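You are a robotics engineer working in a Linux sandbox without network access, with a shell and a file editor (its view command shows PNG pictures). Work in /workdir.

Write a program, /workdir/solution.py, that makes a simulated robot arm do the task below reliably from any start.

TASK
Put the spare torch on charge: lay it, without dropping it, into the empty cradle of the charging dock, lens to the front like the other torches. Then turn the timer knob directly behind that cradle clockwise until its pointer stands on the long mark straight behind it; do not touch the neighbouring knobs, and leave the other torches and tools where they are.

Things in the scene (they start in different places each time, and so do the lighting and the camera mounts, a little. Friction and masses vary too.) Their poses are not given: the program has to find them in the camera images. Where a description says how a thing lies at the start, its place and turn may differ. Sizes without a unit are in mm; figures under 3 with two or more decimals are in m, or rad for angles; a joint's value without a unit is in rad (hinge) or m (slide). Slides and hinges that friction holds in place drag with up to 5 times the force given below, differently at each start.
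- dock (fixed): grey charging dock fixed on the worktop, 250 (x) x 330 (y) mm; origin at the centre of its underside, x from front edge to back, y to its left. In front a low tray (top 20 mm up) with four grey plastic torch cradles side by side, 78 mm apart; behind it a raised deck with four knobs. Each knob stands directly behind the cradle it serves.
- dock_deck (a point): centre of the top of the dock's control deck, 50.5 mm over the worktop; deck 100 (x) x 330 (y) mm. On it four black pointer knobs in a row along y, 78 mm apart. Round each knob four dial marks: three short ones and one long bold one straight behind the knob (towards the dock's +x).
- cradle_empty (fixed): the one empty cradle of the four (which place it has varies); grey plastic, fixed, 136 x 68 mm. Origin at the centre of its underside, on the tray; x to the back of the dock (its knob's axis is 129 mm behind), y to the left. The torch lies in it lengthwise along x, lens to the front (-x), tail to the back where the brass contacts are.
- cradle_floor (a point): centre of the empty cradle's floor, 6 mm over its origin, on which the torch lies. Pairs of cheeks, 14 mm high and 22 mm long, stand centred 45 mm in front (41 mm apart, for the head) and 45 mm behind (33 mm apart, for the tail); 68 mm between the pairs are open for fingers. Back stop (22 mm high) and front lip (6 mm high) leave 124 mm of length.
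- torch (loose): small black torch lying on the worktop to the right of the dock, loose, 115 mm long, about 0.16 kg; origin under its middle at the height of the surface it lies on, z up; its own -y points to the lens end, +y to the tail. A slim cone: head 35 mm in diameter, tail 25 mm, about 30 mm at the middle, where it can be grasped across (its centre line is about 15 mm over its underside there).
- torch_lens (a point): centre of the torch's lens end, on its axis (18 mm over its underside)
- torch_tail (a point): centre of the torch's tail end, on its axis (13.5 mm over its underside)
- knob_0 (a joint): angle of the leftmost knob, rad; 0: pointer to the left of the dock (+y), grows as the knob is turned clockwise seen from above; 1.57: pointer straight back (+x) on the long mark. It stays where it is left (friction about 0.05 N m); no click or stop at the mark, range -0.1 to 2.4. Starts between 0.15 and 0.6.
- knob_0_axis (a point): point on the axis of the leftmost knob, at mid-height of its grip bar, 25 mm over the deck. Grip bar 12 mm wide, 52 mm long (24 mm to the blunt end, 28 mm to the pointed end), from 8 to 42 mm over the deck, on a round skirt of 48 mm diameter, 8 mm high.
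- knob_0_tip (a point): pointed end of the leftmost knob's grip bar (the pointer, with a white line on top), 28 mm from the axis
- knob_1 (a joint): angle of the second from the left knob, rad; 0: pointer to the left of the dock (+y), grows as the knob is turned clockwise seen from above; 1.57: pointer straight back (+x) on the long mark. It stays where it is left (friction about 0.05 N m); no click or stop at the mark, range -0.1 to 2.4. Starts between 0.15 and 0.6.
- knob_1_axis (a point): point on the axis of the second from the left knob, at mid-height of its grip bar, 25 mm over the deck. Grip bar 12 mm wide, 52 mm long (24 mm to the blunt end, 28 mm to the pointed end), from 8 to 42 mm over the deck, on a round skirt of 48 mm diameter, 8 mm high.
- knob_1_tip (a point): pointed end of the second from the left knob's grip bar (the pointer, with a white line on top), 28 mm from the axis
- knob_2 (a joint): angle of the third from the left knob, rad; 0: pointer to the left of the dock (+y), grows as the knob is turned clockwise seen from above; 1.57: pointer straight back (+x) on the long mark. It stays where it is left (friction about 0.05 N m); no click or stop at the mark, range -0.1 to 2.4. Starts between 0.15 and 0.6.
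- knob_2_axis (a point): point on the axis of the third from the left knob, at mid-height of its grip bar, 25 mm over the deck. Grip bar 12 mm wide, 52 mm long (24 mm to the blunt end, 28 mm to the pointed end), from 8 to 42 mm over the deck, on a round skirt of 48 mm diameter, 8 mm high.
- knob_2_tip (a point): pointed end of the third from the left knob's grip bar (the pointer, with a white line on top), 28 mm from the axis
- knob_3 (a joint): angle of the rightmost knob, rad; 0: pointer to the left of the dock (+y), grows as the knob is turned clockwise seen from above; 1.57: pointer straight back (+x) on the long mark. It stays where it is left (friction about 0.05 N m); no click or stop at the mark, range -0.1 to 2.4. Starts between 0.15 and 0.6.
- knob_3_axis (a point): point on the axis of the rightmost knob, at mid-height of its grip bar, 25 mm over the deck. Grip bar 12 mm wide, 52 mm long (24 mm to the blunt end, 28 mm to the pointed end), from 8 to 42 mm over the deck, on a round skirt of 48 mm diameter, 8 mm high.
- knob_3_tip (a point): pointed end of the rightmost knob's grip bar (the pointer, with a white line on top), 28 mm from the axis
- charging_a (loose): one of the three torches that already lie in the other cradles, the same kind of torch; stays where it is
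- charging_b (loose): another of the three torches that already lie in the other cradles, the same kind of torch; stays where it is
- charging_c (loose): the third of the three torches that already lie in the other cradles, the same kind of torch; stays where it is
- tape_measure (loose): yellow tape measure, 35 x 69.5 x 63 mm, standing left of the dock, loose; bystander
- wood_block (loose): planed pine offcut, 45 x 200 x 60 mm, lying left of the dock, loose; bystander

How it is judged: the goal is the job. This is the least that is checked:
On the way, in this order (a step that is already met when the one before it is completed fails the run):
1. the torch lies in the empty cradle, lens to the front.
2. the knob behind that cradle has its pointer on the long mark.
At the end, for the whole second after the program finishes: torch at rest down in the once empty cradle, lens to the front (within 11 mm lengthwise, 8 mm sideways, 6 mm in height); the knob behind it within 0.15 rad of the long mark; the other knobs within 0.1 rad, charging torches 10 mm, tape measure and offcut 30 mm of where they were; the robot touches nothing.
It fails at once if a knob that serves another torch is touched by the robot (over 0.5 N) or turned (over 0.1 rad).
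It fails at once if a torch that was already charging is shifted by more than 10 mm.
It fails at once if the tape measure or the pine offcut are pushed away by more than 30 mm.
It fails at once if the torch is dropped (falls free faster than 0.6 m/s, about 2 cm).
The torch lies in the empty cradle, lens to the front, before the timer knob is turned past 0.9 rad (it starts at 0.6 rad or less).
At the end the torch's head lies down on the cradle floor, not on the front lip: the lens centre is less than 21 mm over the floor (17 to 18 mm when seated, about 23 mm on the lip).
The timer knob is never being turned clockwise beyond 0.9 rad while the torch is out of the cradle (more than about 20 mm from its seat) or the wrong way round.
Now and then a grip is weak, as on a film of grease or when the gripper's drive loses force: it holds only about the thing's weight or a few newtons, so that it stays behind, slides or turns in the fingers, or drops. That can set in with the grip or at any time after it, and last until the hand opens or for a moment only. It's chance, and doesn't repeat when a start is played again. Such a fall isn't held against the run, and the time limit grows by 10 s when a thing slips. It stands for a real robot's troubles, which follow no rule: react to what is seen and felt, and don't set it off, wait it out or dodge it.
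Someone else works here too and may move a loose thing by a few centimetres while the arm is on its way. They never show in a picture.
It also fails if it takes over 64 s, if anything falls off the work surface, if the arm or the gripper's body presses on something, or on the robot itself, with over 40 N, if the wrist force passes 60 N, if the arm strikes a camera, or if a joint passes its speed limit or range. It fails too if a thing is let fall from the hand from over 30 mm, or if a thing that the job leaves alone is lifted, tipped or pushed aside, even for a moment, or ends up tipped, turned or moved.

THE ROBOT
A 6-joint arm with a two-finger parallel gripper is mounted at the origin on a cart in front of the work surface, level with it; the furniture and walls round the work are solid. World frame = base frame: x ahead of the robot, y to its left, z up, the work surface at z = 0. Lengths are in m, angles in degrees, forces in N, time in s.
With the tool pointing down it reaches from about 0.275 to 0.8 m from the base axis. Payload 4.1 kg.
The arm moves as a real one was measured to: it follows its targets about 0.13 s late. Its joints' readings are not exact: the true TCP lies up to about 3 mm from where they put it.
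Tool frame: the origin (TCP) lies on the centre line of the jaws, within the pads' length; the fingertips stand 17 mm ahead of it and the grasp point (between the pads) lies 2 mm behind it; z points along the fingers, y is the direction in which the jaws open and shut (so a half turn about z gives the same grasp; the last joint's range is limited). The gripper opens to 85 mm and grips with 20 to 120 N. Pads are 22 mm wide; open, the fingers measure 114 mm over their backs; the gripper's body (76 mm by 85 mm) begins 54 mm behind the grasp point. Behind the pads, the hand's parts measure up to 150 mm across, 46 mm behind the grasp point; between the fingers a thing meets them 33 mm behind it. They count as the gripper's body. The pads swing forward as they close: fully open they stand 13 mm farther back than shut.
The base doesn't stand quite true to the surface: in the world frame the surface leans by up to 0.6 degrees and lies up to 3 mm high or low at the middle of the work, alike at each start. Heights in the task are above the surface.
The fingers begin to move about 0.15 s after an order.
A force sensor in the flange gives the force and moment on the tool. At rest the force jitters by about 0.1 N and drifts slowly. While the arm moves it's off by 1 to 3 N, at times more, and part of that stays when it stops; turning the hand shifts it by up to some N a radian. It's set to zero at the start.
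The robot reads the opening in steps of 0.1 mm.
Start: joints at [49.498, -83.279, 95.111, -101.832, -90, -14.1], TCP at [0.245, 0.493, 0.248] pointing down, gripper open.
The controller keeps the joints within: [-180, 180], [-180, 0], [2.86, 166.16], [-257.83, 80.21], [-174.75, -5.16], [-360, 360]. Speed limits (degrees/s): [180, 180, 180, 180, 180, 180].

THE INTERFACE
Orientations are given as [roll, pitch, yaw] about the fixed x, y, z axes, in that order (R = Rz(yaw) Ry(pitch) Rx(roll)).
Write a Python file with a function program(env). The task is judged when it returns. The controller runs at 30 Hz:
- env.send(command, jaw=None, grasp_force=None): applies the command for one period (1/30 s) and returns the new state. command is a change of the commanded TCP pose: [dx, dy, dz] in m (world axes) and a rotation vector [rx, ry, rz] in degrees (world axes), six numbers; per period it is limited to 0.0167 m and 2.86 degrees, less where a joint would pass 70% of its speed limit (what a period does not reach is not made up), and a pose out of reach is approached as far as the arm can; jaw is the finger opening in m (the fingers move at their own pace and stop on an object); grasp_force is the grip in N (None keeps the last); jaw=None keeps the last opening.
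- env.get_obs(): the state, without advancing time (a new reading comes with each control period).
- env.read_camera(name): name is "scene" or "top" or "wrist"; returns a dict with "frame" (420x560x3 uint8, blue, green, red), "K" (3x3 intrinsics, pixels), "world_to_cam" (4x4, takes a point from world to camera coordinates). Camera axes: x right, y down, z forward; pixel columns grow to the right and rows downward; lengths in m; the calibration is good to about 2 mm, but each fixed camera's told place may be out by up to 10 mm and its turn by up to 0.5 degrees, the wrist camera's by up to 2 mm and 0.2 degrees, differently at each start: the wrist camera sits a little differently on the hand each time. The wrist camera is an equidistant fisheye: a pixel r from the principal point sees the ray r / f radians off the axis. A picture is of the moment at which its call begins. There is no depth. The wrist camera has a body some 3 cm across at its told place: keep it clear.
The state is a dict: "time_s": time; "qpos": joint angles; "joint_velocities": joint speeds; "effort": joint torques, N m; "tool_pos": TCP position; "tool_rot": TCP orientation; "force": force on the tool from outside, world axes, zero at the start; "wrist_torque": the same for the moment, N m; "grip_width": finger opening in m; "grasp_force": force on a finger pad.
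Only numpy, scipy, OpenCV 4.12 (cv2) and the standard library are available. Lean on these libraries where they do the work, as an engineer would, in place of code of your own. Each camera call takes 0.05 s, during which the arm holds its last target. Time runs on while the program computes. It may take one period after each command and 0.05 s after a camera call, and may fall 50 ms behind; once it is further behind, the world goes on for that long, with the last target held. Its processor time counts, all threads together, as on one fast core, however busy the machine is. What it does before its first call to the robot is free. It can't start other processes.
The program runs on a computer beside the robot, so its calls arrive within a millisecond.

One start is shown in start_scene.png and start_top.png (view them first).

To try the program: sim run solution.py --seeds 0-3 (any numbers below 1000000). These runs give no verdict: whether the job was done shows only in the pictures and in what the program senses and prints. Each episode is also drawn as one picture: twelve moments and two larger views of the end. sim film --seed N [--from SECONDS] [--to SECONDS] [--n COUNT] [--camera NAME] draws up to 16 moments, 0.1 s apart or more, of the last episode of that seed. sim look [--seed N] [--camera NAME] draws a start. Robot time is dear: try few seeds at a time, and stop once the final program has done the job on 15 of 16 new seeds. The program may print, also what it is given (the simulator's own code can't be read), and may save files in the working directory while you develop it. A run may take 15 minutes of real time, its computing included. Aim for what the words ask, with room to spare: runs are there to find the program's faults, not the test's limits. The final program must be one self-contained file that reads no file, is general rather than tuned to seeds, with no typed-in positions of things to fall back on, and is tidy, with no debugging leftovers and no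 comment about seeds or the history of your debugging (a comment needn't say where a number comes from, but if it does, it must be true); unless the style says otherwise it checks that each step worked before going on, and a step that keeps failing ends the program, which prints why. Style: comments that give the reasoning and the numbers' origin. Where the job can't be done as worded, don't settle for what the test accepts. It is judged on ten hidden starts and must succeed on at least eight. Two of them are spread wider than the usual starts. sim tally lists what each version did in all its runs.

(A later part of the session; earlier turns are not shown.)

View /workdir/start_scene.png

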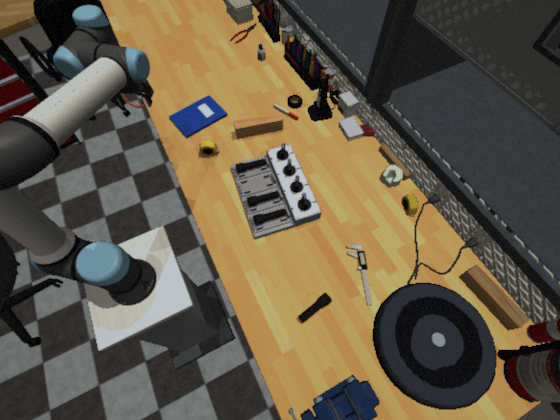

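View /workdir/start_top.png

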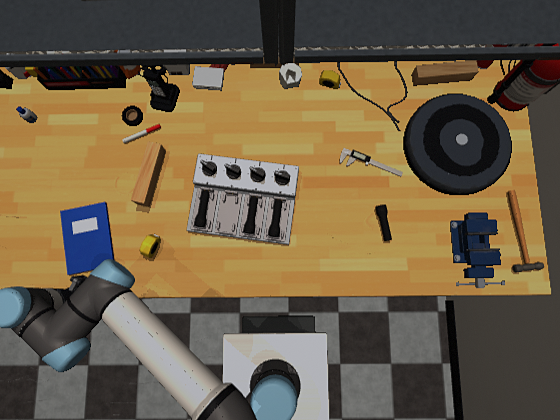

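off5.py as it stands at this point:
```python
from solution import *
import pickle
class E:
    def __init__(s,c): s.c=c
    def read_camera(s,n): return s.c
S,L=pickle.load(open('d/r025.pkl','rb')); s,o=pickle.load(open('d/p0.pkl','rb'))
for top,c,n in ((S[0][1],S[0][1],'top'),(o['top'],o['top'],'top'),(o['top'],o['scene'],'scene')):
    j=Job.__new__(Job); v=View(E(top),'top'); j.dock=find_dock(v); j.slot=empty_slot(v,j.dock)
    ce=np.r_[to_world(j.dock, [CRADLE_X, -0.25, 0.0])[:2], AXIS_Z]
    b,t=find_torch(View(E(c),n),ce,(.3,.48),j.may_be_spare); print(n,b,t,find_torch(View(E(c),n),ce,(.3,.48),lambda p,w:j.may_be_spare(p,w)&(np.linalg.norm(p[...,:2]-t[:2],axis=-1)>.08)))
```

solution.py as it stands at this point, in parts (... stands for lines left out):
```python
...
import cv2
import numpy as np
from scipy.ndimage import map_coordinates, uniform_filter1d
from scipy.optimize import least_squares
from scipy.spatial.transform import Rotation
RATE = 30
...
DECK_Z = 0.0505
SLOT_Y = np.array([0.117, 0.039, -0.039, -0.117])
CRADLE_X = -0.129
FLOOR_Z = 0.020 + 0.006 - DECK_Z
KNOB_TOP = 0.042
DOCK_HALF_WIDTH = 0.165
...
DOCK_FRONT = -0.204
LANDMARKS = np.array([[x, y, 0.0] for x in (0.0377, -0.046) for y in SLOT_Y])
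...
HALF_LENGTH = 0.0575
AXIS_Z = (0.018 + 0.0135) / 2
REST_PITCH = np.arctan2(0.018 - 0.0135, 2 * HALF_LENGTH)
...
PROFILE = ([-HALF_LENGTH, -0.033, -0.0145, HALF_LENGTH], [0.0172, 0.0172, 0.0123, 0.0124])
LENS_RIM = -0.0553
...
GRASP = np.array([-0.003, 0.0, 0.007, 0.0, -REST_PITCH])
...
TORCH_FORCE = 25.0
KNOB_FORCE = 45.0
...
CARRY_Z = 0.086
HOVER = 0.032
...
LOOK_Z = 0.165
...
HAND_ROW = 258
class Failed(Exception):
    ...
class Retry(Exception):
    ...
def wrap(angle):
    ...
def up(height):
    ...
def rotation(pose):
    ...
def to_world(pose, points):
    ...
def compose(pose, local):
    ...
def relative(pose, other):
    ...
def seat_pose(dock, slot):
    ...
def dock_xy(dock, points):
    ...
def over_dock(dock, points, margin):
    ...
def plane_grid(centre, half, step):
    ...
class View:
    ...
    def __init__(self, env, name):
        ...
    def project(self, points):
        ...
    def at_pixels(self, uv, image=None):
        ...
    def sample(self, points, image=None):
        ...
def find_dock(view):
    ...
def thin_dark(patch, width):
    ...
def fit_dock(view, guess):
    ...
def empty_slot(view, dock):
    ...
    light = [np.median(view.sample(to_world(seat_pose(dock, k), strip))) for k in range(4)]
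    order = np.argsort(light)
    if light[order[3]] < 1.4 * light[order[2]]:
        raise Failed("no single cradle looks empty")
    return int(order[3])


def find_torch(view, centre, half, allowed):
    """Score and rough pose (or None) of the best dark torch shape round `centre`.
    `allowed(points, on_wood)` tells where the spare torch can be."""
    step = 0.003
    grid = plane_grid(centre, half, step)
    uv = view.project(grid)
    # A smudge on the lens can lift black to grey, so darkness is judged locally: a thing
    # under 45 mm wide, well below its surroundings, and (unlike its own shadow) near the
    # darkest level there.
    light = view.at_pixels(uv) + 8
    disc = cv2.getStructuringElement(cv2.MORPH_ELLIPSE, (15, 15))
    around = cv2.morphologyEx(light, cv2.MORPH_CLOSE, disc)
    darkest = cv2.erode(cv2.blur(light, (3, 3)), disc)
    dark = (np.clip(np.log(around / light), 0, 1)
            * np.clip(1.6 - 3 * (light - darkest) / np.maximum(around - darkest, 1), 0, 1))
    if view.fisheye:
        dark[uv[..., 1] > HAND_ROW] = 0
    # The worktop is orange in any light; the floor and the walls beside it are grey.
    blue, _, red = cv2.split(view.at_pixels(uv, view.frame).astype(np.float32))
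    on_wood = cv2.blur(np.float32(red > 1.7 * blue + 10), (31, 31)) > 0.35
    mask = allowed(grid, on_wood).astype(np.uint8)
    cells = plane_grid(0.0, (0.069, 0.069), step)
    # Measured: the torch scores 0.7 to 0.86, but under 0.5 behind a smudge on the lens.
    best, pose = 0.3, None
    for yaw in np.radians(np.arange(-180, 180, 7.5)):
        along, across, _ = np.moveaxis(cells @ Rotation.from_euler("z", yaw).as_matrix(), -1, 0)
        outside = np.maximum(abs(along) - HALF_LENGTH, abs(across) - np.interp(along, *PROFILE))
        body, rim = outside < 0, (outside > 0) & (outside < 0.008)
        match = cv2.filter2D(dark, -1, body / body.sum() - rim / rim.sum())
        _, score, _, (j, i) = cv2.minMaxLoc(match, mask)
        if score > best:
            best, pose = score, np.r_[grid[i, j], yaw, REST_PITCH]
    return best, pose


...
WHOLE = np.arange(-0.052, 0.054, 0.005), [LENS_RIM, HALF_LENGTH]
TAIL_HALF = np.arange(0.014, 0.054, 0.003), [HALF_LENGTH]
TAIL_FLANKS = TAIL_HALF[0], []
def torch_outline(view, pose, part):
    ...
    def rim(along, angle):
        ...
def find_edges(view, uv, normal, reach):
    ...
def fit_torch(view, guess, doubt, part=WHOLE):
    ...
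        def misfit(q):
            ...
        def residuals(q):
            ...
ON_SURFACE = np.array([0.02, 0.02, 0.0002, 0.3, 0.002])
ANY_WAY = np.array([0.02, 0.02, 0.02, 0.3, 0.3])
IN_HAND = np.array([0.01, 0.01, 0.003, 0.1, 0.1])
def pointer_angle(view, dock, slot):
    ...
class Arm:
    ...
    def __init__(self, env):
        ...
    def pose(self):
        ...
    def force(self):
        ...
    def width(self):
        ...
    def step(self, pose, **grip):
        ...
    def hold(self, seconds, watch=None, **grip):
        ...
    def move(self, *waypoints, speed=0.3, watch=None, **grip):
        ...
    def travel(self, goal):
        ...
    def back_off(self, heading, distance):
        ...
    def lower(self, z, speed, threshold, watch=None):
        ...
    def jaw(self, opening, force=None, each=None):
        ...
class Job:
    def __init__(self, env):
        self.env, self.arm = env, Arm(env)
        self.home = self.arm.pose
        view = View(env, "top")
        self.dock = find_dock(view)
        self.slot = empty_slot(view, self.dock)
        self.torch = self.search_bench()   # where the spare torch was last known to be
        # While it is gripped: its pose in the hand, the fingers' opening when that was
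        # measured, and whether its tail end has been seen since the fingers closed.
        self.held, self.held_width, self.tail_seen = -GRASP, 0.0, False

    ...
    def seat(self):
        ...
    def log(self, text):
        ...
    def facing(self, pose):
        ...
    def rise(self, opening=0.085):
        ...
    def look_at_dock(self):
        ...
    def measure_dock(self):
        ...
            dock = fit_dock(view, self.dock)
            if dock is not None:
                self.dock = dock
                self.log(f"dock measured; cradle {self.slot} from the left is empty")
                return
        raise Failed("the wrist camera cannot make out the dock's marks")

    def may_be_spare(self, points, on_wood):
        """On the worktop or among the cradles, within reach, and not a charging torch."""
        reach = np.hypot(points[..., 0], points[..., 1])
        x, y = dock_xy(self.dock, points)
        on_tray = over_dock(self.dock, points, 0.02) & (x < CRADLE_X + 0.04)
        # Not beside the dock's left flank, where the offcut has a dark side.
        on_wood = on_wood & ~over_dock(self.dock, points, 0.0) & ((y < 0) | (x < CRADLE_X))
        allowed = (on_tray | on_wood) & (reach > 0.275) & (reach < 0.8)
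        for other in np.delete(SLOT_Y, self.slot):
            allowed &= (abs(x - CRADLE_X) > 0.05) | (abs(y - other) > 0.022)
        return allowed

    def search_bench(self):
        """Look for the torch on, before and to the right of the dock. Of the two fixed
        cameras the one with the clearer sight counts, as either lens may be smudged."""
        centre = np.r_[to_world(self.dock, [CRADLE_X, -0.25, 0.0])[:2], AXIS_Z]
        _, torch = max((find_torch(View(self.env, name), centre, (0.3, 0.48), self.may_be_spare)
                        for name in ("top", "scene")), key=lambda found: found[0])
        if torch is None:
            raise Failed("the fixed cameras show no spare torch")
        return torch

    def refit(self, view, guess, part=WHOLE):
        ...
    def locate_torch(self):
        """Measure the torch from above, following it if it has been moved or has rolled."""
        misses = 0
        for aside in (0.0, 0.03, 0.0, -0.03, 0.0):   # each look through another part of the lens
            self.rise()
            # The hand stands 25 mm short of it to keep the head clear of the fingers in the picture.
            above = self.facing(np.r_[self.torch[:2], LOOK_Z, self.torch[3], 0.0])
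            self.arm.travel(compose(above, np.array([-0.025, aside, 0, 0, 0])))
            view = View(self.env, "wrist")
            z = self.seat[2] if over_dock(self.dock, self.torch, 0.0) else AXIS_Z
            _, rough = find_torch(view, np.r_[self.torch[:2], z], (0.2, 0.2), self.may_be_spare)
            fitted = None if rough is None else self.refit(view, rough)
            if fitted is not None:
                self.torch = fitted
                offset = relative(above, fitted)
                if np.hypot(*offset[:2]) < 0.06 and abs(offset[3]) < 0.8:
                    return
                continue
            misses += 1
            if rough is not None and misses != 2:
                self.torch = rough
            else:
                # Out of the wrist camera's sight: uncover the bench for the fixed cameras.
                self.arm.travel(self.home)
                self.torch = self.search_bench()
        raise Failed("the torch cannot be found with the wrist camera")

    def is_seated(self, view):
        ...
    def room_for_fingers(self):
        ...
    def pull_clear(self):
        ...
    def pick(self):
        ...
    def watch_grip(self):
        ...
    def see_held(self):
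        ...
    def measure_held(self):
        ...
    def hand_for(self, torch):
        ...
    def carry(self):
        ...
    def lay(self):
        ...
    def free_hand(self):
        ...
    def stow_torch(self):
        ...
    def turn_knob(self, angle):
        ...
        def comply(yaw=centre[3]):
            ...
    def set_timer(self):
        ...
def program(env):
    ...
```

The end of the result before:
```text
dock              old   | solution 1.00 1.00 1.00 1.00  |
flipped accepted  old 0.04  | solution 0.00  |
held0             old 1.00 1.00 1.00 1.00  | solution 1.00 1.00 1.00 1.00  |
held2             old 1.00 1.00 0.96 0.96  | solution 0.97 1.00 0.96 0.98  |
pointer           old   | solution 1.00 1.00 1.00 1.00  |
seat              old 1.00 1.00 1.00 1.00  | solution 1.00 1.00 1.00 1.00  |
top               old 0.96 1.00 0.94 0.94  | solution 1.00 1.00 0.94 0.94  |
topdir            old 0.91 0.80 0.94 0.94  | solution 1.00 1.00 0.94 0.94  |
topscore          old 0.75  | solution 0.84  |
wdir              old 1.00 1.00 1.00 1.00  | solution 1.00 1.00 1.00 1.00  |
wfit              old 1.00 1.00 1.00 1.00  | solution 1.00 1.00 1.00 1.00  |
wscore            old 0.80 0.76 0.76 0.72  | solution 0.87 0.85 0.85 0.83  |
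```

```bash
cd /workdir; cat > off9.py <<'E'
import old,solution as new,pickle,numpy as np
np.set_printoptions(precision=3,suppress=True,linewidth=190)
class E:
    def __init__(s,c): s.c=c
    def read_camera(s,n): return s.c
S,L=pickle.load(open('d/r027.pkl','rb')); rng=np.random.default_rng(0)
print(S[4][1]['frame'][170,205:270:3,1],S[4][1]['frame'][170,205:270:3,2])
for m in (old,new):
    j=m.Job.__new__(m.Job); v=m.View(E(S[0][1]),'top'); j.dock=m.find_dock(v); j.slot=m.empty_slot(v,j.dock)
    ce=np.r_[m.to_world(j.dock,[-.129,-.25,0])[:2],m.AXIS_Z]
    for i in (0,1,2): print(m.__name__,S[i][0],m.find_torch(m.View(E(S[i][1]),S[i][0]),ce,(.3,.48),j.may_be_spare))
    j.dock=m.fit_dock(m.View(E(S[3][1]),'wrist'),j.dock)
    for i in range(6):
        c=dict(S[4][1]); c['frame']=np.clip(c['frame']+rng.normal(0,1.5,(420,560,3)),0,255).astype(np.uint8); V=m.View(E(c),'wrist')
        b,g=m.find_torch(V,np.r_[S[4][2]['tool_pos'][:2]+rng.uniform(0,.003,2),m.AXIS_Z],(.2,.2),j.may_be_spare); print('  ',round(b,2),g,j.refit(V,g))
E
python3 off9.py; sed -i 's/(0,0),22)/(0,0),60)/' bench.py; OMP_NUM_THREADS=1 python3 bench.py
```

```text
[126 124 126 127 117  66  68  59  30  30  33  32  34  36  29  29  29 110 126 121 121 129] [192 189 192 193 178 105 108  93  47  47  47  48  48  51  45  46  46 168 189 179 183 194]
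old top (0.50909423828125, array([ 0.476, -0.307,  0.016, -3.142,  0.039]))
old top (0.5142123699188232, array([ 0.476, -0.307,  0.016, -3.142,  0.039]))
old scene (0.5444719195365906, array([ 0.476, -0.304,  0.016, -0.131,  0.039]))
   0.69 [ 0.471 -0.282  0.016  0.     0.039] [ 0.473 -0.284  0.016 -0.066  0.039]
   0.7 [ 0.473 -0.282  0.016  0.     0.039] [ 0.473 -0.284  0.016 -0.066  0.039]
   0.7 [ 0.472 -0.282  0.016  0.     0.039] [ 0.473 -0.284  0.016 -0.067  0.039]
   0.71 [ 0.472 -0.282  0.016  0.     0.039] [ 0.473 -0.284  0.016 -0.066  0.039]
   0.7 [ 0.472 -0.284  0.016 -3.142  0.039] None
   0.7 [ 0.473 -0.282  0.016  0.     0.039] [ 0.473 -0.284  0.016 -0.067  0.039]
solution top (0.6625919938087463, array([ 0.476, -0.307,  0.016,  0.   ,  0.039]))
solution top (0.6690016984939575, array([ 0.476, -0.307,  0.016,  0.   ,  0.039]))
solution scene (0.7665596008300781, array([ 0.476, -0.304,  0.016, -0.131,  0.039]))
   0.79 [ 0.473 -0.284  0.016 -0.131  0.039] [ 0.473 -0.284  0.016 -0.067  0.039]
   0.78 [ 0.471 -0.282  0.016  0.     0.039] [ 0.473 -0.284  0.016 -0.066  0.039]
   0.79 [ 0.472 -0.283  0.016  0.     0.039] [ 0.473 -0.284  0.016 -0.066  0.039]
   0.79 [ 0.473 -0.284  0.016 -0.131  0.039] [ 0.473 -0.284  0.016 -0.066  0.039]
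   0.79 [ 0.473 -0.282  0.016  0.     0.039] [ 0.473 -0.284  0.016 -0.065  0.039]
   0.79 [ 0.47  -0.282  0.016  0.     0.039] [ 0.473 -0.284  0.016 -0.066  0.039]
dock              old   | solution 1.00 1.00 1.00 1.00  |
flipped accepted  old 0.04  | solution 0.00  |
held0             old 1.00 1.00 1.00 1.00  | solution 1.00 1.00 1.00 1.00  |
held2             old 1.00 1.00 0.96 0.88  | solution 0.97 1.00 0.96 0.94  |
pointer           old   | solution 1.00 1.00 1.00 1.00  |
seat              old 1.00 1.00 1.00 1.00  | solution 1.00 1.00 1.00 1.00  |
top               old 0.96 1.00 0.94 0.94  | solution 1.00 1.00 0.94 0.94  |
topdir            old 0.91 0.80 0.94 0.94  | solution 1.00 1.00 0.94 0.94  |
topscore          old 0.75  | solution 0.84  |
wdir              old 1.00 1.00 1.00 0.97  | solution 1.00 1.00 1.00 1.00  |
wfit              old 1.00 1.00 1.00 0.92  | solution 1.00 1.00 1.00 1.00  |
wscore            old 0.80 0.75 0.71 0.63  | solution 0.87 0.84 0.82 0.76  |
```

```bash
cd /workdir; cat > off5.py <<'E'
from solution import *
import pickle,glob
np.set_printoptions(precision=2,suppress=True,linewidth=190)
class E:
    def __init__(s,c): s.c=c
    def read_camera(s,n): return s.c
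H=np.array([.0027,.001,-.007,0,REST_PITCH])
for f in sorted(glob.glob('d/r*.pkl'))[1:]:
    S,L=pickle.load(open(f,'rb')); j=Job.__new__(Job); v=View(E(S[0][1]),'top'); j.dock=find_dock(v); j.slot=empty_slot(v,j.dock)
    ce=np.r_[to_world(j.dock, [CRADLE_X, -0.25, 0.0])[:2], AXIS_Z]
    for n,c,_ in S[:1]+[s for s in S if s[0]=='scene']:
        v=View(E(c),n); b,t=find_torch(v,ce,(.3,.48),j.may_be_spare); b2,t2=find_torch(v,ce,(.3,.48),lambda p,w:j.may_be_spare(p,w)&(np.linalg.norm(p[...,:2]-t[:2],axis=-1)>.08))
        print(f[2:6],n,round(b,2),t[:2],round(b2,2),None if t2 is None else t2[:2],end=' ')
    for n,c,s in S:
        if s and .027<s['grip_width']<.034 and s['grasp_force']>10:
            hand=np.r_[s['tool_pos'],np.radians(s['tool_rot'][[2,1]])]; t=fit_torch(View(E(c),n),compose(hand,H),IN_HAND,TAIL_HALF)
            print('NONE' if t is None else '(%.1f %.1f %d)'%tuple(relative(hand,t)[[0,2,4]]*1e3),end='')
    print()
E
python3 off5.py
```

```text
r003 top 0.88 [ 0.38 -0.34] 0.41 [0.48 0.22] (-2.1 -6.3 60)(-2.2 -6.8 50)(-1.8 -5.2 67)
r004 top 0.9 [ 0.45 -0.3 ] 0.45 [0.25 0.16] (2.5 -6.3 59)(2.6 -6.3 66)(2.2 -7.0 39)
r005 top 0.9 [ 0.45 -0.17] 0.41 [ 0.66 -0.45] (2.6 -8.4 64)(2.5 -8.4 65)(2.4 -7.4 85)
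r006 top 0.82 [ 0.55 -0.31] 0.42 [ 0.62 -0.48] (2.3 -7.0 49)(2.4 -6.0 80)(2.5 -6.5 65)
r007 top 0.85 [ 0.58 -0.32] 0.46 [ 0.62 -0.06] (2.5 -7.0 75)(2.4 -7.6 66)(2.4 -7.2 57)
r008 top 0.9 [ 0.39 -0.36] 0.44 [ 0.63 -0.48] (2.8 -7.6 57)(2.8 -8.0 51)(2.9 -7.2 66)
r009 top 0.87 [ 0.38 -0.33] 0.36 [0.48 0.05] (3.1 -5.8 62)(2.9 -6.0 52)(3.0 -5.1 68)
r010 top 0.86 [ 0.47 -0.36] 0.71 [ 0.25 -0.14] (3.1 -6.4 69)(3.0 -6.6 79)(3.2 -6.3 80)
r011 top 0.87 [ 0.47 -0.36] 0.42 [ 0.51 -0.03] (2.9 -7.2 40)(3.0 -6.5 45)(3.2 -5.9 61)(2.6 -7.0 66)(2.5 -6.7 73)(2.4 -7.2 51)
r012 top 0.82 [ 0.44 -0.31] 0.39 [ 0.63 -0.48] (2.8 -8.3 52)(2.8 -7.6 78)(2.9 -7.4 84)
r013 top 0.81 [ 0.49 -0.24] 0.42 [0.51 0.16] (2.5 -6.4 54)(2.5 -5.6 75)(2.5 -4.8 88)
r014 top 0.91 [ 0.41 -0.37] 0.4 [ 0.63 -0.47] (2.7 -8.4 53)(2.5 -8.5 65)(2.4 -7.5 81)(2.4 -7.7 48)(2.3 -7.4 86)
r015 top 0.89 [ 0.38 -0.35] 0.43 [ 0.63 -0.48] (3.0 -6.0 63)(3.0 -5.8 69)
r016 top 0.86 [ 0.5  -0.29] 0.35 [0.46 0.03] (2.3 -6.4 29)(2.5 -6.3 47)(2.5 -6.1 49)(4.9 -6.5 56)
r017 top 0.84 [ 0.51 -0.27] 0.62 [ 0.24 -0.39] (2.3 -6.1 68)(2.1 -6.9 54)(1.9 -8.2 45)(2.0 -8.1 55)(2.0 -8.0 52)(2.2 -7.9 69)
r018 top 0.86 [ 0.42 -0.22] 0.39 [0.46 0.06] (3.1 -6.0 64)(2.4 -4.9 92)(2.4 -5.2 87)(2.4 -5.0 87)(2.1 -6.3 116)
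r019 top 0.92 [ 0.56 -0.29] 0.43 [ 0.63 -0.49] (3.0 -4.4 45)(2.9 -5.3 80)(2.0 -6.6 78)(1.9 -6.1 92)(2.0 -6.6 84)(1.8 -5.6 150)
r020 top 0.84 [ 0.44 -0.25] 0.32 [0.44 0.17] (2.9 -6.0 63)
r021 top 0.84 [ 0.42 -0.3 ] 0.72 [ 0.42 -0.56] (3.0 -4.6 87)(3.0 -5.6 63)(2.9 -5.8 45)(2.5 -5.6 110)
r022 top 0.84 [ 0.44 -0.25] 0.32 [0.44 0.17] (-2.4 -7.6 82)(2.8 -6.1 72)(2.8 -6.1 73)(2.8 -5.6 77)(2.7 -6.0 101)
r023 top 0.82 [ 0.49 -0.25] 0.4 [ 0.64 -0.47] (2.6 -6.1 86)(2.7 -6.3 78)(3.0 -6.7 64)(2.8 -7.4 127)
r024 top 0.82 [ 0.49 -0.25] 0.4 [ 0.64 -0.47] (2.7 -6.3 70)(2.8 -6.6 57)(3.0 -6.2 64)(2.3 -6.3 122)
r025 top 0.38 [ 0.43 -0.32] 0.36 [ 0.25 -0.54] 
r026 top 0.38 [ 0.43 -0.32] 0.36 [ 0.25 -0.54] r026 scene 0.88 [ 0.44 -0.31] 0.67 [ 0.31 -0.62] (2.8 -7.0 53)(2.6 -7.4 46)(2.6 -7.4 56)(2.5 -7.7 47)(2.5 -7.0 37)(2.8 -6.7 64)
r027 top 0.66 [ 0.48 -0.31] 0.3 [ 0.69 -0.3 ] r027 scene 0.77 [ 0.48 -0.3 ] 0.39 [0.52 0.15] (2.8 -7.2 73)(2.7 -7.2 74)(2.7 -7.5 45)(2.7 -7.0 73)
```

```bash
cd /workdir; python3 - <<'E'
s=open('solution.py').read()
def rep(a,b):
    global s
    assert s.count(a)==1,a
    s=s.replace(a,b)
rep('''def find_torch(view, centre, half, allowed):
    """Score and rough pose (or None) of the best dark torch shape round `centre`.
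    `allowed(points, on_wood)` tells where the spare torch can be."""''','''def may_be_spare(dock, slot, points):
    """Where the spare torch can be: within reach, and not on the deck or in a taken cradle."""
    reach = np.hypot(points[..., 0], points[..., 1])
    x, y = dock_xy(dock, points)
    # Nor beside the dock's left flank, where the offcut has a dark side.
    allowed = (reach > 0.275) & (reach < 0.8) & ((x < CRADLE_X + 0.04) | (y < -DOCK_HALF_WIDTH))
    for other in np.delete(SLOT_Y, slot):
        allowed &= (abs(x - CRADLE_X) > 0.05) | (abs(y - other) > 0.022)
    return allowed


def find_torch(view, centre, half, dock, slot):
    """Score and rough pose (or None) of the best dark torch shape round `centre`."""''')
a=s.index("    if view.fisheye:\n        dark[uv"); b=s.index("        _, score, _, (j, i) = cv2.minMaxLoc(match, mask)")
s=s[:a]+'''    # It lies on the dock or on the worktop, which is orange in any light; dark bars with
    # anything else round them belong to the vice, the floor or the like.
    blue, _, red = cv2.split(view.at_pixels(uv, view.frame).astype(np.float32))
    foreign = np.float32((red < 1.7 * blue + 10) & ~over_dock(dock, grid, 0.005))
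    if view.fisheye:
        hand = uv[..., 1] > HAND_ROW
        dark[hand] = foreign[hand] = 0
    mask = may_be_spare(dock, slot, grid).astype(np.uint8)
    cells = plane_grid(0.0, (0.075, 0.075), step)
    # Measured: the torch scores about 0.85, but as little as 0.4 behind a smudge.
    best, pose = 0.3, None
    for yaw in np.radians(np.arange(-180, 180, 7.5)):
        along, across, _ = np.moveaxis(cells @ Rotation.from_euler("z", yaw).as_matrix(), -1, 0)
        outside = np.maximum(abs(along) - HALF_LENGTH, abs(across) - np.interp(along, *PROFILE))
        body, rim, ground = outside < 0, abs(outside - 0.004) < 0.004, abs(outside - 0.011) < 0.004
        match = (cv2.filter2D(dark, -1, body / body.sum() - rim / rim.sum())
                 - cv2.filter2D(foreign, -1, ground / ground.sum()))
'''+s[b:]
a=s.index("    def may_be_spare(self"); b=s.index("    def search_bench")
s=s[:a]+s[b:]
rep("(0.3, 0.48), self.may_be_spare)","(0.3, 0.48), self.dock, self.slot)")
rep("(0.2, 0.2), self.may_be_spare)","(0.2, 0.2), self.dock, self.slot)")
rep('''            fitted = None if rough is None else self.refit(view, rough)
''','''            fitted = None if rough is None else self.refit(view, rough)
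            if fitted is None and rough is not None:
                # The rough search may have mistaken head for tail; the outline does not.
                fitted = self.refit(view, rough + [0, 0, 0, np.pi, 0])
''')
open('solution.py','w').write(s)
E
cat > off5.py <<'E'
import solution
from solution import *
import pickle,glob
np.set_printoptions(precision=2,suppress=True,linewidth=190)
class E:
    def __init__(s,c): s.c=c
    def read_camera(s,n): return s.c
M=may_be_spare
for f in sorted(glob.glob('d/r*.pkl'))[1:]:
    S,L=pickle.load(open(f,'rb')); v=View(E(S[0][1]),'top'); d=find_dock(v); k=empty_slot(v,d)
    ce=np.r_[to_world(d, [CRADLE_X, -0.25, 0.0])[:2], AXIS_Z]; print(f[2:6],end=' ')
    for n,c,_ in S[:1]+[s for s in S if s[0]=='scene']:
        v=View(E(c),n); b,t=find_torch(v,ce,(.3,.48),d,k)
        solution.may_be_spare=lambda d,k,p:M(d,k,p)&(np.linalg.norm(p[...,:2]-t[:2],axis=-1)>.08)
        b2,t2=find_torch(v,ce,(.3,.48),d,k); solution.may_be_spare=M
        print(n,round(b,2),t[:2],round(b2,2),None if t2 is None else t2[:2],end=' ')
    W=[s for s in S if s[0]=='wrist']
    if W:
      d=fit_dock(View(E(W[0][1]),'wrist'),d); j=Job.__new__(Job); j.dock=d
      for n,c,s in W[1:]:
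        if abs(s['tool_pos'][2]-LOOK_Z)<.002:
            v=View(E(c),n); p=np.r_[s['tool_pos'][:2],0]; p[2]=.042 if over_dock(d,p,0) else AXIS_Z; b,t=find_torch(v,p,(.2,.2),d,k); print('w%.2f'%b+('!' if t is None or j.refit(v,t) is None else ''),end=' ')
    print()
E
python3 off5.py
```

```text
r003 top 0.88 [ 0.38 -0.34] 0.41 [0.48 0.22] w0.45! w0.87 w0.63! w0.63! w0.63! 
r004 top 0.9 [ 0.45 -0.3 ] 0.37 [0.49 0.14] w0.86 w0.59! w0.59! w0.60! 
r005 top 0.9 [ 0.45 -0.17] 0.39 [0.45 0.02] w0.88 
r006 top 0.82 [ 0.55 -0.31] 0.4 [0.52 0.02] w0.88 w0.61! w0.61 w0.60! 
r007 top 0.85 [ 0.58 -0.32] 0.46 [ 0.62 -0.06] w0.88 w0.58 w0.58 w0.58 
r008 top 0.9 [ 0.39 -0.36] 0.42 [0.47 0.09] w0.87 w0.57 
r009 top 0.87 [ 0.38 -0.33] 0.36 [0.48 0.05] w0.87 w0.59! w0.59! w0.60! 
r010 top 0.86 [ 0.47 -0.36] 0.56 [ 0.25 -0.14] w0.88 w0.61! w0.61! w0.61! 
r011 top 0.87 [ 0.47 -0.36] 0.42 [ 0.51 -0.03] w0.90 w0.56! w0.79 w0.56! w0.59! w0.59! w0.59! 
r012 top 0.82 [ 0.44 -0.31] 0.35 [0.5  0.09] w0.83 w0.62! w0.62! w0.63! 
r013 top 0.81 [ 0.49 -0.24] 0.42 [0.51 0.16] w0.84 w0.61! w0.60! w0.61! 
r014 top 0.91 [ 0.41 -0.37] 0.39 [0.43 0.08] w0.89 w0.86 w0.61 w0.60 w0.60! 
r015 top 0.89 [ 0.38 -0.35] 0.41 [0.5  0.18] w0.87 w0.81 w0.63! w0.63! w0.63! 
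r016 top 0.86 [ 0.5  -0.29] 0.35 [0.46 0.03] w0.92 w0.57! w0.57! w0.57! 
r017 top 0.84 [ 0.51 -0.27] 0.4 [0.47 0.12] w0.85 w0.70 w0.76 w0.55! w0.55! w0.55 
r018 top 0.86 [ 0.42 -0.22] 0.39 [0.46 0.06] w0.84 w0.84 w0.62! w0.62! w0.62! 
r019 top 0.92 [ 0.56 -0.29] 0.38 [0.5  0.07] w0.92 w0.77 w0.56! w0.56! w0.56! 
r020 top 0.84 [ 0.44 -0.25] 0.32 [0.44 0.17] w0.87 w0.80 w0.84 w0.83 w0.83 w0.83 
r021 top 0.84 [ 0.42 -0.3 ] 0.64 [ 0.42 -0.56] w0.87 w0.59! w0.59! w0.59! w0.59! 
r022 top 0.84 [ 0.44 -0.25] 0.32 [0.44 0.17] w0.86 w0.92 w0.60! w0.60! w0.60! 
r023 top 0.82 [ 0.49 -0.25] 0.35 [0.47 0.07] w0.88 w0.81 w0.50! w0.74 w0.50! w0.49! w0.49! 
r024 top 0.82 [ 0.49 -0.25] 0.35 [0.47 0.07] w0.87 w0.87 w0.49! w0.49! w0.49! 
r025 top 0.38 [ 0.43 -0.32] 0.3 None 
r026 top 0.38 [ 0.43 -0.32] 0.3 None scene 0.88 [ 0.44 -0.31] 0.66 [0.5  0.18] w0.77 w0.86 w0.51! w0.51! w0.52! 
r027 top 0.66 [ 0.48 -0.31] 0.3 None scene 0.77 [ 0.48 -0.3 ] 0.39 [0.52 0.15] w0.79 w0.57! w0.56! w0.57! 
/workdir/solution.py:295: RuntimeWarning: invalid value encountered in arccos
  graze = np.arccos(np.interp(along, *PROFILE) / np.hypot(eye[1], eye[2]))
```

```bash
cd /workdir; python3 - <<'E'
s=open('solution.py').read()
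def rep(a,b):
    global s
    assert s.count(a)==1,a
    s=s.replace(a,b)
rep("np.arccos(np.interp(along, *PROFILE) / np.hypot(eye[1], eye[2]))","np.arccos(np.interp(along, *PROFILE) / max(np.hypot(eye[1], eye[2]), 0.02))")
rep('''not on the deck or in a taken cradle."""
    reach = np.hypot(points[..., 0], points[..., 1])
    x, y = dock_xy(dock, points)
''','''not on the deck or in a taken cradle.
    With `slot` None it has not been handled yet, so it still lies to the right of the dock."""
    reach = np.hypot(points[..., 0], points[..., 1])
    x, y = dock_xy(dock, points)
    in_reach, right = (reach > 0.275) & (reach < 0.8), y < -DOCK_HALF_WIDTH
    if slot is None:
        return in_reach & right
''')
rep("allowed = (reach > 0.275) & (reach < 0.8) & ((x < CRADLE_X + 0.04) | (y < -DOCK_HALF_WIDTH))","allowed = in_reach & (right | (x < CRADLE_X + 0.04))")
rep("    # Nor beside the dock's left flank, where the offcut has a dark side.\n","")
rep("def search_bench(self):","def search_bench(self, slot):")
rep("(0.3, 0.48), self.dock, self.slot)","(0.3, 0.48), self.dock, slot)")
rep("self.torch = self.search_bench()   #","self.torch = self.search_bench(None)   #")
rep("self.torch = self.search_bench()\n","self.torch = self.search_bench(self.slot)\n")
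rep("            if fitted is not None:\n                self.torch = fitted","            if fitted is not None and may_be_spare(self.dock, self.slot, fitted):\n                self.torch = fitted")
open('solution.py','w').write(s)
E
mk(){ cat solution.py tail.py inj.py > $1.py; echo "TRIG=lambda s,t:$2; DUR=$3; JAW=$4" >> $1.py; }
mk ia "t>0.3" 3 0.034; sim run ia.py --seeds 203
mk ib "after(3,0.75,s)" 2 0.034; sim run ib.py --seeds 206
```

```text
seed 203: ran (35.16 s, 0.88 s of it while the program computed)
  peaks (forces smoothed over 0.04 s; joint_speed as a share of its limit): {'wrist_N': 9.39, 'joint_speed': 0.45}; upsets: ['torch was moved 23 mm at 3.8 s']
  printed:
      2.4 s  dock measured; cradle 0 from the left is empty
      8.2 s  torch gripped
      INJECT 8.39 [ 0.468 -0.18   0.024]
      8.6 s  the torch slid in or out of the fingers; trying again
     15.2 s  torch gripped
        held [ 2.8  1.  -9.  -3.7 63. ]
        held [ 2.8  1.  -9.  -5.7 62.6]
        held [ 2.8  0.9 -9.1 -5.3 50.7]
     23.6 s  contact -0.1 mm from the seat's height
     25.7 s  torch lies +0.8 mm along, -0.1 mm across its seat
     25.8 s  pointer at 0.57 rad
     33.8 s  pointer at 1.57 rad
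     33.8 s  done: torch in its cradle, timer on the long mark
    /workdir/d/r028.pkl
seed 203 drawn, picture: /workdir/pics/film_45_203.png
1 run
seed 206: ran (26.32 s, 0.66 s of it while the program computed)
  peaks (forces smoothed over 0.04 s; joint_speed as a share of its limit): {'wrist_N': 9.0, 'joint_speed': 0.4}; upsets: ['torch was moved 22 mm at 3.7 s']
  printed:
      3.1 s  dock measured; cradle 3 from the left is empty
      8.2 s  torch gripped
        held [ 2.8  1.3 -7.  -4.7 69.7]
        held [ 2.9  1.3 -6.8 -4.1 76.9]
        held [ 2.9  1.3 -6.8 -6.7 55.5]
      INJECT 12.98 [ 0.501 -0.106  0.077]
     13.2 s  the torch slid in or out of the fingers; trying again
     16.7 s  torch lies +1.3 mm along, +1.0 mm across its seat
     16.8 s  pointer at 0.53 rad
     25.0 s  pointer at 1.56 rad
     25.0 s  done: torch in its cradle, timer on the long mark
    /workdir/d/r029.pkl
seed 206 drawn, picture: /workdir/pics/film_46_206.png
1 run
```

```bash
cd /workdir; python3 -m pyflakes solution.py 2>/dev/null; md5sum solution.py; sim run solution.py --seeds 300-307 | grep -v "drawn\|dock measured\|printed"
```

```text
b6c6bb11138d0b9c1e0476de71fbf5ba  solution.py
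seed 300: ran (29.27 s, 0.61 s of it while the program computed)
  peaks (forces smoothed over 0.04 s; joint_speed as a share of its limit): {'wrist_N': 11.26, 'joint_speed': 0.43}; upsets: ['torch was moved 15 mm at 4.2 s']
      9.1 s  torch gripped
     17.3 s  contact +2.0 mm from the seat's height
     19.4 s  torch lies -0.0 mm along, -0.1 mm across its seat
     19.5 s  pointer at 0.40 rad
     27.9 s  pointer at 1.55 rad
     27.9 s  done: torch in its cradle, timer on the long mark
seed 301: ran (28.95 s, 0.62 s of it while the program computed)
  peaks (forces smoothed over 0.04 s; joint_speed as a share of its limit): {'wrist_N': 16.49, 'joint_speed': 0.43}; upsets: ['torch was moved 23 mm at 3.5 s']
      8.3 s  torch gripped
     16.7 s  contact +1.2 mm from the seat's height
     18.8 s  torch lies +0.9 mm along, +0.1 mm across its seat
     18.9 s  pointer at 0.28 rad
     27.6 s  pointer at 1.57 rad
     27.6 s  done: torch in its cradle, timer on the long mark
seed 302: ran (29.33 s, 0.88 s of it while the program computed)
  peaks (forces smoothed over 0.04 s; joint_speed as a share of its limit): {'wrist_N': 23.81, 'joint_speed': 0.43}; upsets: ['torch was moved 35 mm at 3.5 s']
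      9.2 s  torch gripped
     17.0 s  contact +1.2 mm from the seat's height
     19.2 s  torch lies +0.6 mm along, -0.3 mm across its seat
     19.3 s  pointer at 0.28 rad
     28.0 s  pointer at 1.55 rad
     28.0 s  done: torch in its cradle, timer on the long mark
seed 303: ran (30.15 s, 0.62 s of it while the program computed)
  peaks (forces smoothed over 0.04 s; joint_speed as a share of its limit): {'wrist_N': 8.35, 'joint_speed': 0.43}
      9.2 s  torch gripped
     17.6 s  contact -0.1 mm from the seat's height
     19.8 s  torch lies +0.5 mm along, -0.3 mm across its seat
     19.9 s  pointer at 0.17 rad
     28.8 s  pointer at 1.56 rad
     28.8 s  done: torch in its cradle, timer on the long mark
seed 304: ran (27.75 s, 0.58 s of it while the program computed)
  peaks (forces smoothed over 0.04 s; joint_speed as a share of its limit): {'wrist_N': 13.96, 'joint_speed': 0.5}
      8.1 s  torch gripped
     15.7 s  contact +1.5 mm from the seat's height
     17.8 s  torch lies +0.5 mm along, -0.6 mm across its seat
     17.9 s  pointer at 0.36 rad
     26.4 s  pointer at 1.56 rad
     26.4 s  done: torch in its cradle, timer on the long mark
seed 305: ran (28.06 s, 0.49 s of it while the program computed)
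  peaks (forces smoothed over 0.04 s; joint_speed as a share of its limit): {'wrist_N': 12.32, 'joint_speed': 0.53}; upsets: ['torch was moved 32 mm at 2.6 s']
      8.7 s  torch gripped
     16.2 s  contact +2.8 mm from the seat's height
     18.3 s  torch lies +0.8 mm along, -0.0 mm across its seat
     18.4 s  pointer at 0.45 rad
     26.7 s  pointer at 1.56 rad
     26.7 s  done: torch in its cradle, timer on the long mark
seed 306: ran (28.81 s, 0.64 s of it while the program computed)
  peaks (forces smoothed over 0.04 s; joint_speed as a share of its limit): {'wrist_N': 13.52, 'joint_speed': 0.54}; upsets: ['torch was moved 31 mm at 3.4 s']
      8.7 s  torch gripped
     16.4 s  contact +0.1 mm from the seat's height
     18.5 s  torch lies +0.2 mm along, -0.5 mm across its seat
     18.6 s  pointer at 0.21 rad
     27.5 s  pointer at 1.56 rad
     27.5 s  done: torch in its cradle, timer on the long mark
seed 307: ran (28.84 s, 0.54 s of it while the program computed)
  peaks (forces smoothed over 0.04 s; joint_speed as a share of its limit): {'wrist_N': 11.41, 'joint_speed': 0.43}
      8.7 s  torch gripped
     16.5 s  contact -0.3 mm from the seat's height
     18.7 s  torch lies +0.4 mm along, -0.6 mm across its seat
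     18.7 s  pointer at 0.24 rad
     27.5 s  pointer at 1.56 rad
     27.5 s  done: torch in its cradle, timer on the long mark
8 run
```

```bash
cd /workdir; sim run solution.py --seeds 308-315 | grep -v "drawn\|dock measured\|printed"; python3 - <<'E'
import cv2,glob,numpy as np
I=[]
for s in range(300,316):
    im=cv2.imread(glob.glob(f'pics/film_*_{s}.png')[0])[675:1010,0:600]; cv2.putText(im,str(s),(5,30),0,1,(0,0,255),2); I.append(cv2.resize(im,None,fx=.8,fy=.8,interpolation=cv2.INTER_AREA))
cv2.imwrite('m.png',np.vstack([np.hstack(I[i:i+4]) for i in range(0,16,4)]))
E
```

View /workdir/m.png

```text
seed 308: ran (29.71 s, 0.61 s of it while the program computed)
  peaks (forces smoothed over 0.04 s; joint_speed as a share of its limit): {'wrist_N': 10.27, 'joint_speed': 0.54}; upsets: ['torch was moved 21 mm at 3.7 s']
      8.7 s  torch gripped
     17.2 s  contact +0.9 mm from the seat's height
     19.3 s  torch lies +0.5 mm along, -0.7 mm across its seat
     19.4 s  pointer at 0.16 rad
     28.4 s  pointer at 1.56 rad
     28.4 s  done: torch in its cradle, timer on the long mark
seed 309: ran (27.59 s, 0.56 s of it while the program computed)
  peaks (forces smoothed over 0.04 s; joint_speed as a share of its limit): {'wrist_N': 14.67, 'joint_speed': 0.53}
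      8.1 s  torch gripped
     15.6 s  contact +3.3 mm from the seat's height
     17.8 s  torch lies +0.9 mm along, +0.0 mm across its seat
     17.9 s  pointer at 0.42 rad
     26.2 s  pointer at 1.56 rad
     26.2 s  done: torch in its cradle, timer on the long mark
seed 310: ran (28.1 s, 0.53 s of it while the program computed)
  peaks (forces smoothed over 0.04 s; joint_speed as a share of its limit): {'wrist_N': 7.47, 'joint_speed': 0.41}
      8.6 s  torch gripped
     15.6 s  contact +0.4 mm from the seat's height
     17.7 s  torch lies +0.1 mm along, -0.5 mm across its seat
     17.8 s  pointer at 0.16 rad
     26.8 s  pointer at 1.55 rad
     26.8 s  done: torch in its cradle, timer on the long mark
seed 311: ran (30.27 s, 0.64 s of it while the program computed)
  peaks (forces smoothed over 0.04 s; joint_speed as a share of its limit): {'wrist_N': 8.33, 'joint_speed': 0.53}
      9.0 s  torch gripped
     17.8 s  contact +0.2 mm from the seat's height
     19.9 s  torch lies +0.3 mm along, +0.3 mm across its seat
     20.0 s  pointer at 0.17 rad
     28.9 s  pointer at 1.56 rad
     28.9 s  done: torch in its cradle, timer on the long mark
seed 312: ran (28.92 s, 0.53 s of it while the program computed)
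  peaks (forces smoothed over 0.04 s; joint_speed as a share of its limit): {'wrist_N': 9.02, 'joint_speed': 0.54}; upsets: ['torch was moved 31 mm at 4.1 s']
      8.9 s  torch gripped
     17.1 s  contact +0.5 mm from the seat's height
     19.2 s  torch lies +0.5 mm along, -0.2 mm across its seat
     19.3 s  pointer at 0.46 rad
     27.6 s  pointer at 1.56 rad
     27.6 s  done: torch in its cradle, timer on the long mark
seed 313: ran (27.57 s, 0.6 s of it while the program computed)
  peaks (forces smoothed over 0.04 s; joint_speed as a share of its limit): {'wrist_N': 8.41, 'joint_speed': 0.41}; upsets: ['torch was moved 16 mm at 2.8 s']
      8.2 s  torch gripped
     15.2 s  contact +1.2 mm from the seat's height
     17.4 s  torch lies +0.3 mm along, -0.2 mm across its seat
     17.4 s  pointer at 0.22 rad
     26.2 s  pointer at 1.56 rad
     26.2 s  done: torch in its cradle, timer on the long mark
seed 314: ran (29.22 s, 0.65 s of it while the program computed)
  peaks (forces smoothed over 0.04 s; joint_speed as a share of its limit): {'wrist_N': 10.1, 'joint_speed': 0.55}; upsets: ['torch was moved 18 mm at 3.7 s']
      8.9 s  torch gripped
     16.7 s  contact +0.3 mm from the seat's height
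     18.8 s  torch lies +0.4 mm along, -0.5 mm across its seat
     18.9 s  pointer at 0.17 rad
     27.9 s  pointer at 1.56 rad
     27.9 s  done: torch in its cradle, timer on the long mark
seed 315: ran (27.58 s, 0.65 s of it while the program computed)
  peaks (forces smoothed over 0.04 s; joint_speed as a share of its limit): {'wrist_N': 14.81, 'joint_speed': 0.46}
      7.9 s  torch gripped
     15.2 s  contact +1.1 mm from the seat's height
     17.4 s  torch lies -0.0 mm along, -0.0 mm across its seat
     17.4 s  pointer at 0.23 rad
     26.2 s  pointer at 1.57 rad
     26.2 s  done: torch in its cradle, timer on the long mark
8 run
```

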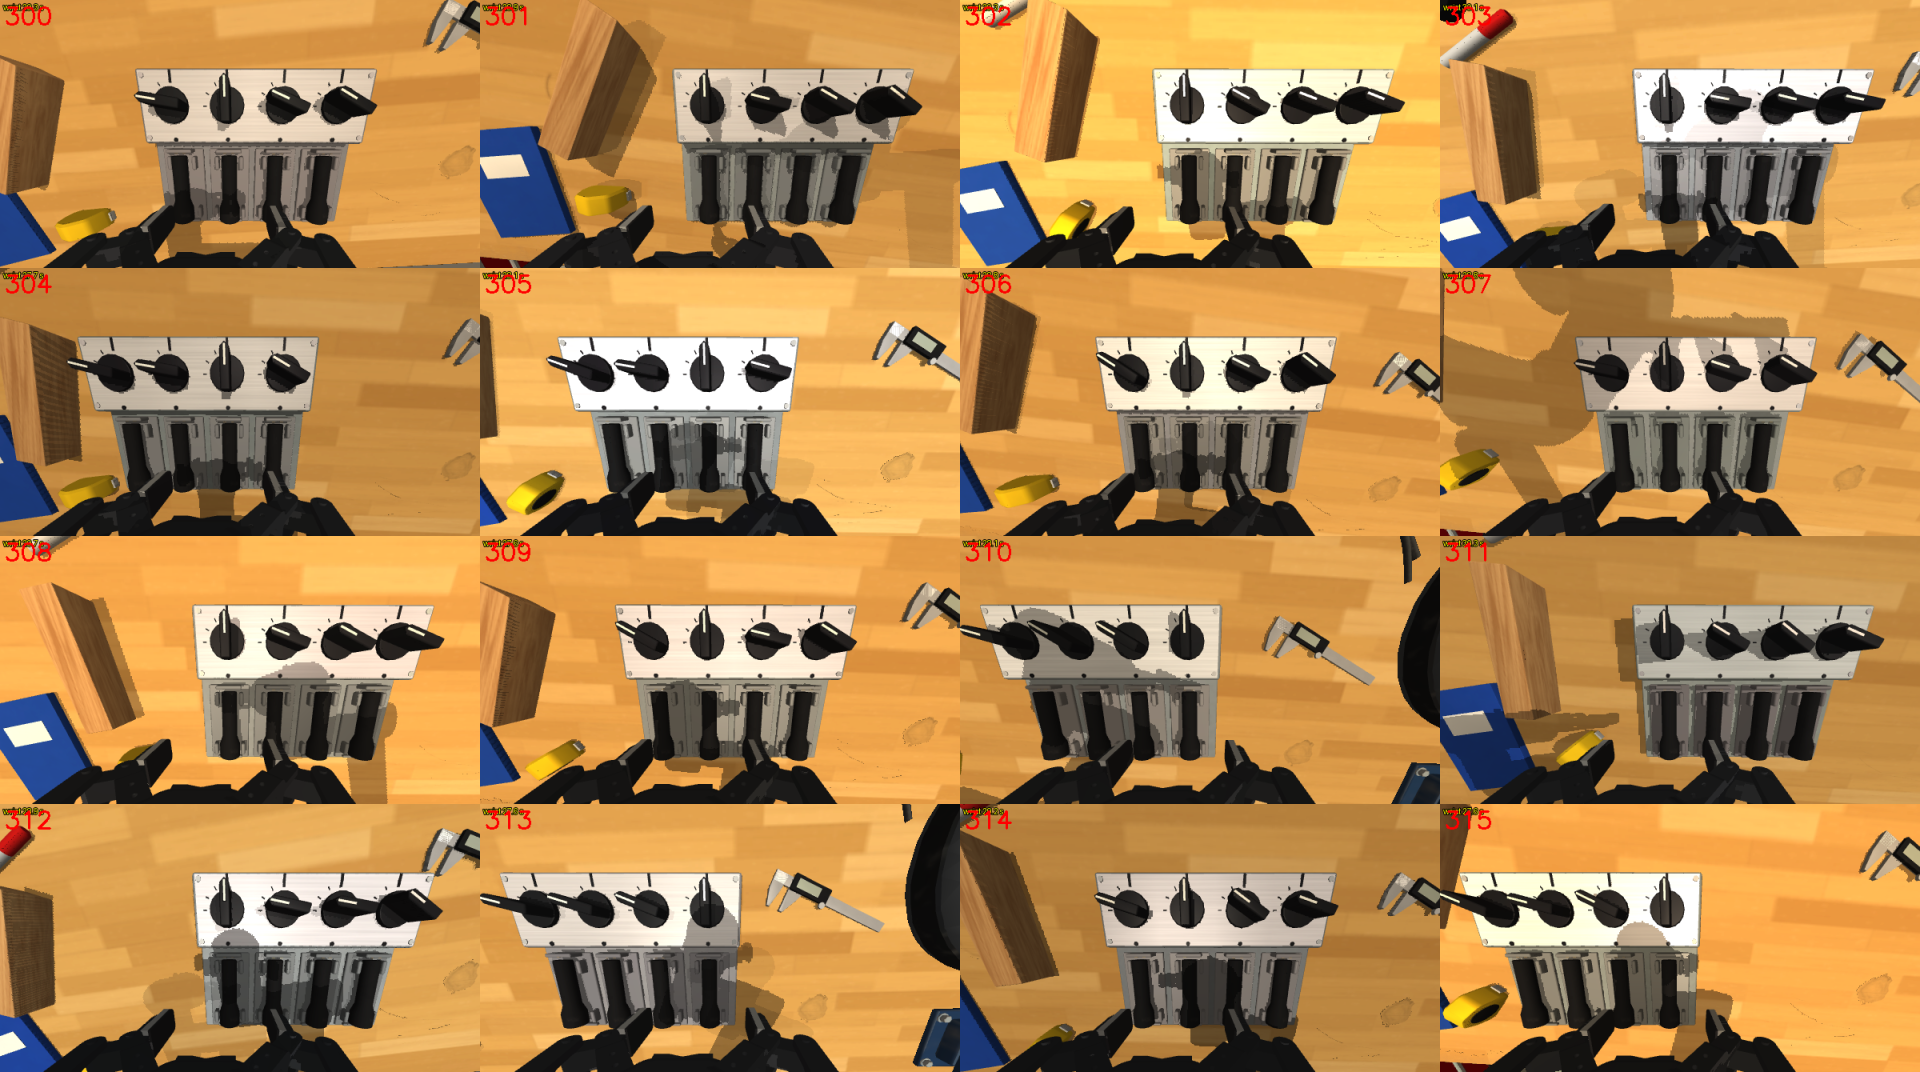

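```bash
cd /workdir; cat > off10.py <<'E'
from solution import *
import pickle,glob
class E:
    def __init__(s,c): s.c=c
    def read_camera(s,n): return s.c
K=[];T=[];n=0
for f in sorted(glob.glob('d/r*.pkl')):
    S,L=pickle.load(open(f,'rb')); W=[s for s in S if s[0]=='wrist']
    if len(W)<8 or np.linalg.norm(W[-1][2]['tool_pos']-W[0][2]['tool_pos'])>.03: continue
    v=View(E(S[0][1]),'top'); d=find_dock(v); k=empty_slot(v,d); a,b=(View(E(w[1]),'wrist') for w in (W[0],W[-1])); d=fit_dock(a,d); n+=1
    for i in (k-1,k+1):
        if 0<=i<4:
            K.append(abs(pointer_angle(a,d,i)-pointer_angle(b,d,i))); p,q=(fit_torch(v,seat_pose(d,i),ON_SURFACE) for v in (a,b))
            if p is not None and q is not None: T.append(np.linalg.norm((p-q)[:2]))
print(n,len(K),max(K),len(T),max(T))
E
python3 off10.py; md5sum solution.py; grep -n -i "seed\|pickle\|open(" solution.py; sim tally | tail -40; mkdir -p devfiles; mv a.py bench.py dev.py i?.py inj.py lib.py off*.py old.py probe.py s2.py show.py tail.py m*.png devfiles/; ls
```

```text
25 38 0.012238768407626444 38 0.000648183581752369
b6c6bb11138d0b9c1e0476de71fbf5ba  solution.py
versions 1-11: 21 runs
version 12, ie.py: 1 runs, on seeds 18; peak wrist force 14 N, highest fall 0 mm, largest shift of a thing to be left alone 1 mm
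version 13, id.py: 1 runs, on seeds 17; peak wrist force 10 N, highest fall 49 mm, largest shift of a thing to be left alone 1 mm
version 14, ia.py: 1 runs, on seeds 19; peak wrist force 12 N, highest fall 11 mm, largest shift of a thing to be left alone 1 mm
version 15, ia.py: 1 runs, on seeds 19; peak wrist force 12 N, highest fall 0 mm, largest shift of a thing to be left alone 1 mm
version 16, ib.py: 1 runs, on seeds 20; peak wrist force 0 N, highest fall 0 mm, largest shift of a thing to be left alone 0 mm
version 17, ib.py: 1 runs, on seeds 20; peak wrist force 12 N, highest fall 0 mm, largest shift of a thing to be left alone 1 mm
version 18, solution.py: 8 runs, on seeds 100-107; peak wrist force 19 N, highest fall 0 mm, largest shift of a thing to be left alone 1 mm
version 19, solution.py: 8 runs, on seeds 200-207; peak wrist force 52 N, highest fall 0 mm, largest shift of a thing to be left alone 1 mm
version 20, dev.py: 1 runs, on seeds 206; peak wrist force 12 N, highest fall 0 mm, largest shift of a thing to be left alone 1 mm
version 21, ia.py: 1 runs, on seeds 203; peak wrist force 9 N, highest fall 6 mm, largest shift of a thing to be left alone 1 mm
version 22, ib.py: 1 runs, on seeds 206; peak wrist force 9 N, highest fall 9 mm, largest shift of a thing to be left alone 1 mm
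version 23, solution.py as it stands: 16 runs, on seeds 300-315; peak wrist force 24 N, highest fall 0 mm, largest shift of a thing to be left alone 1 mm
d
devfiles
pics
solution.py
start_scene.png
start_top.png
```

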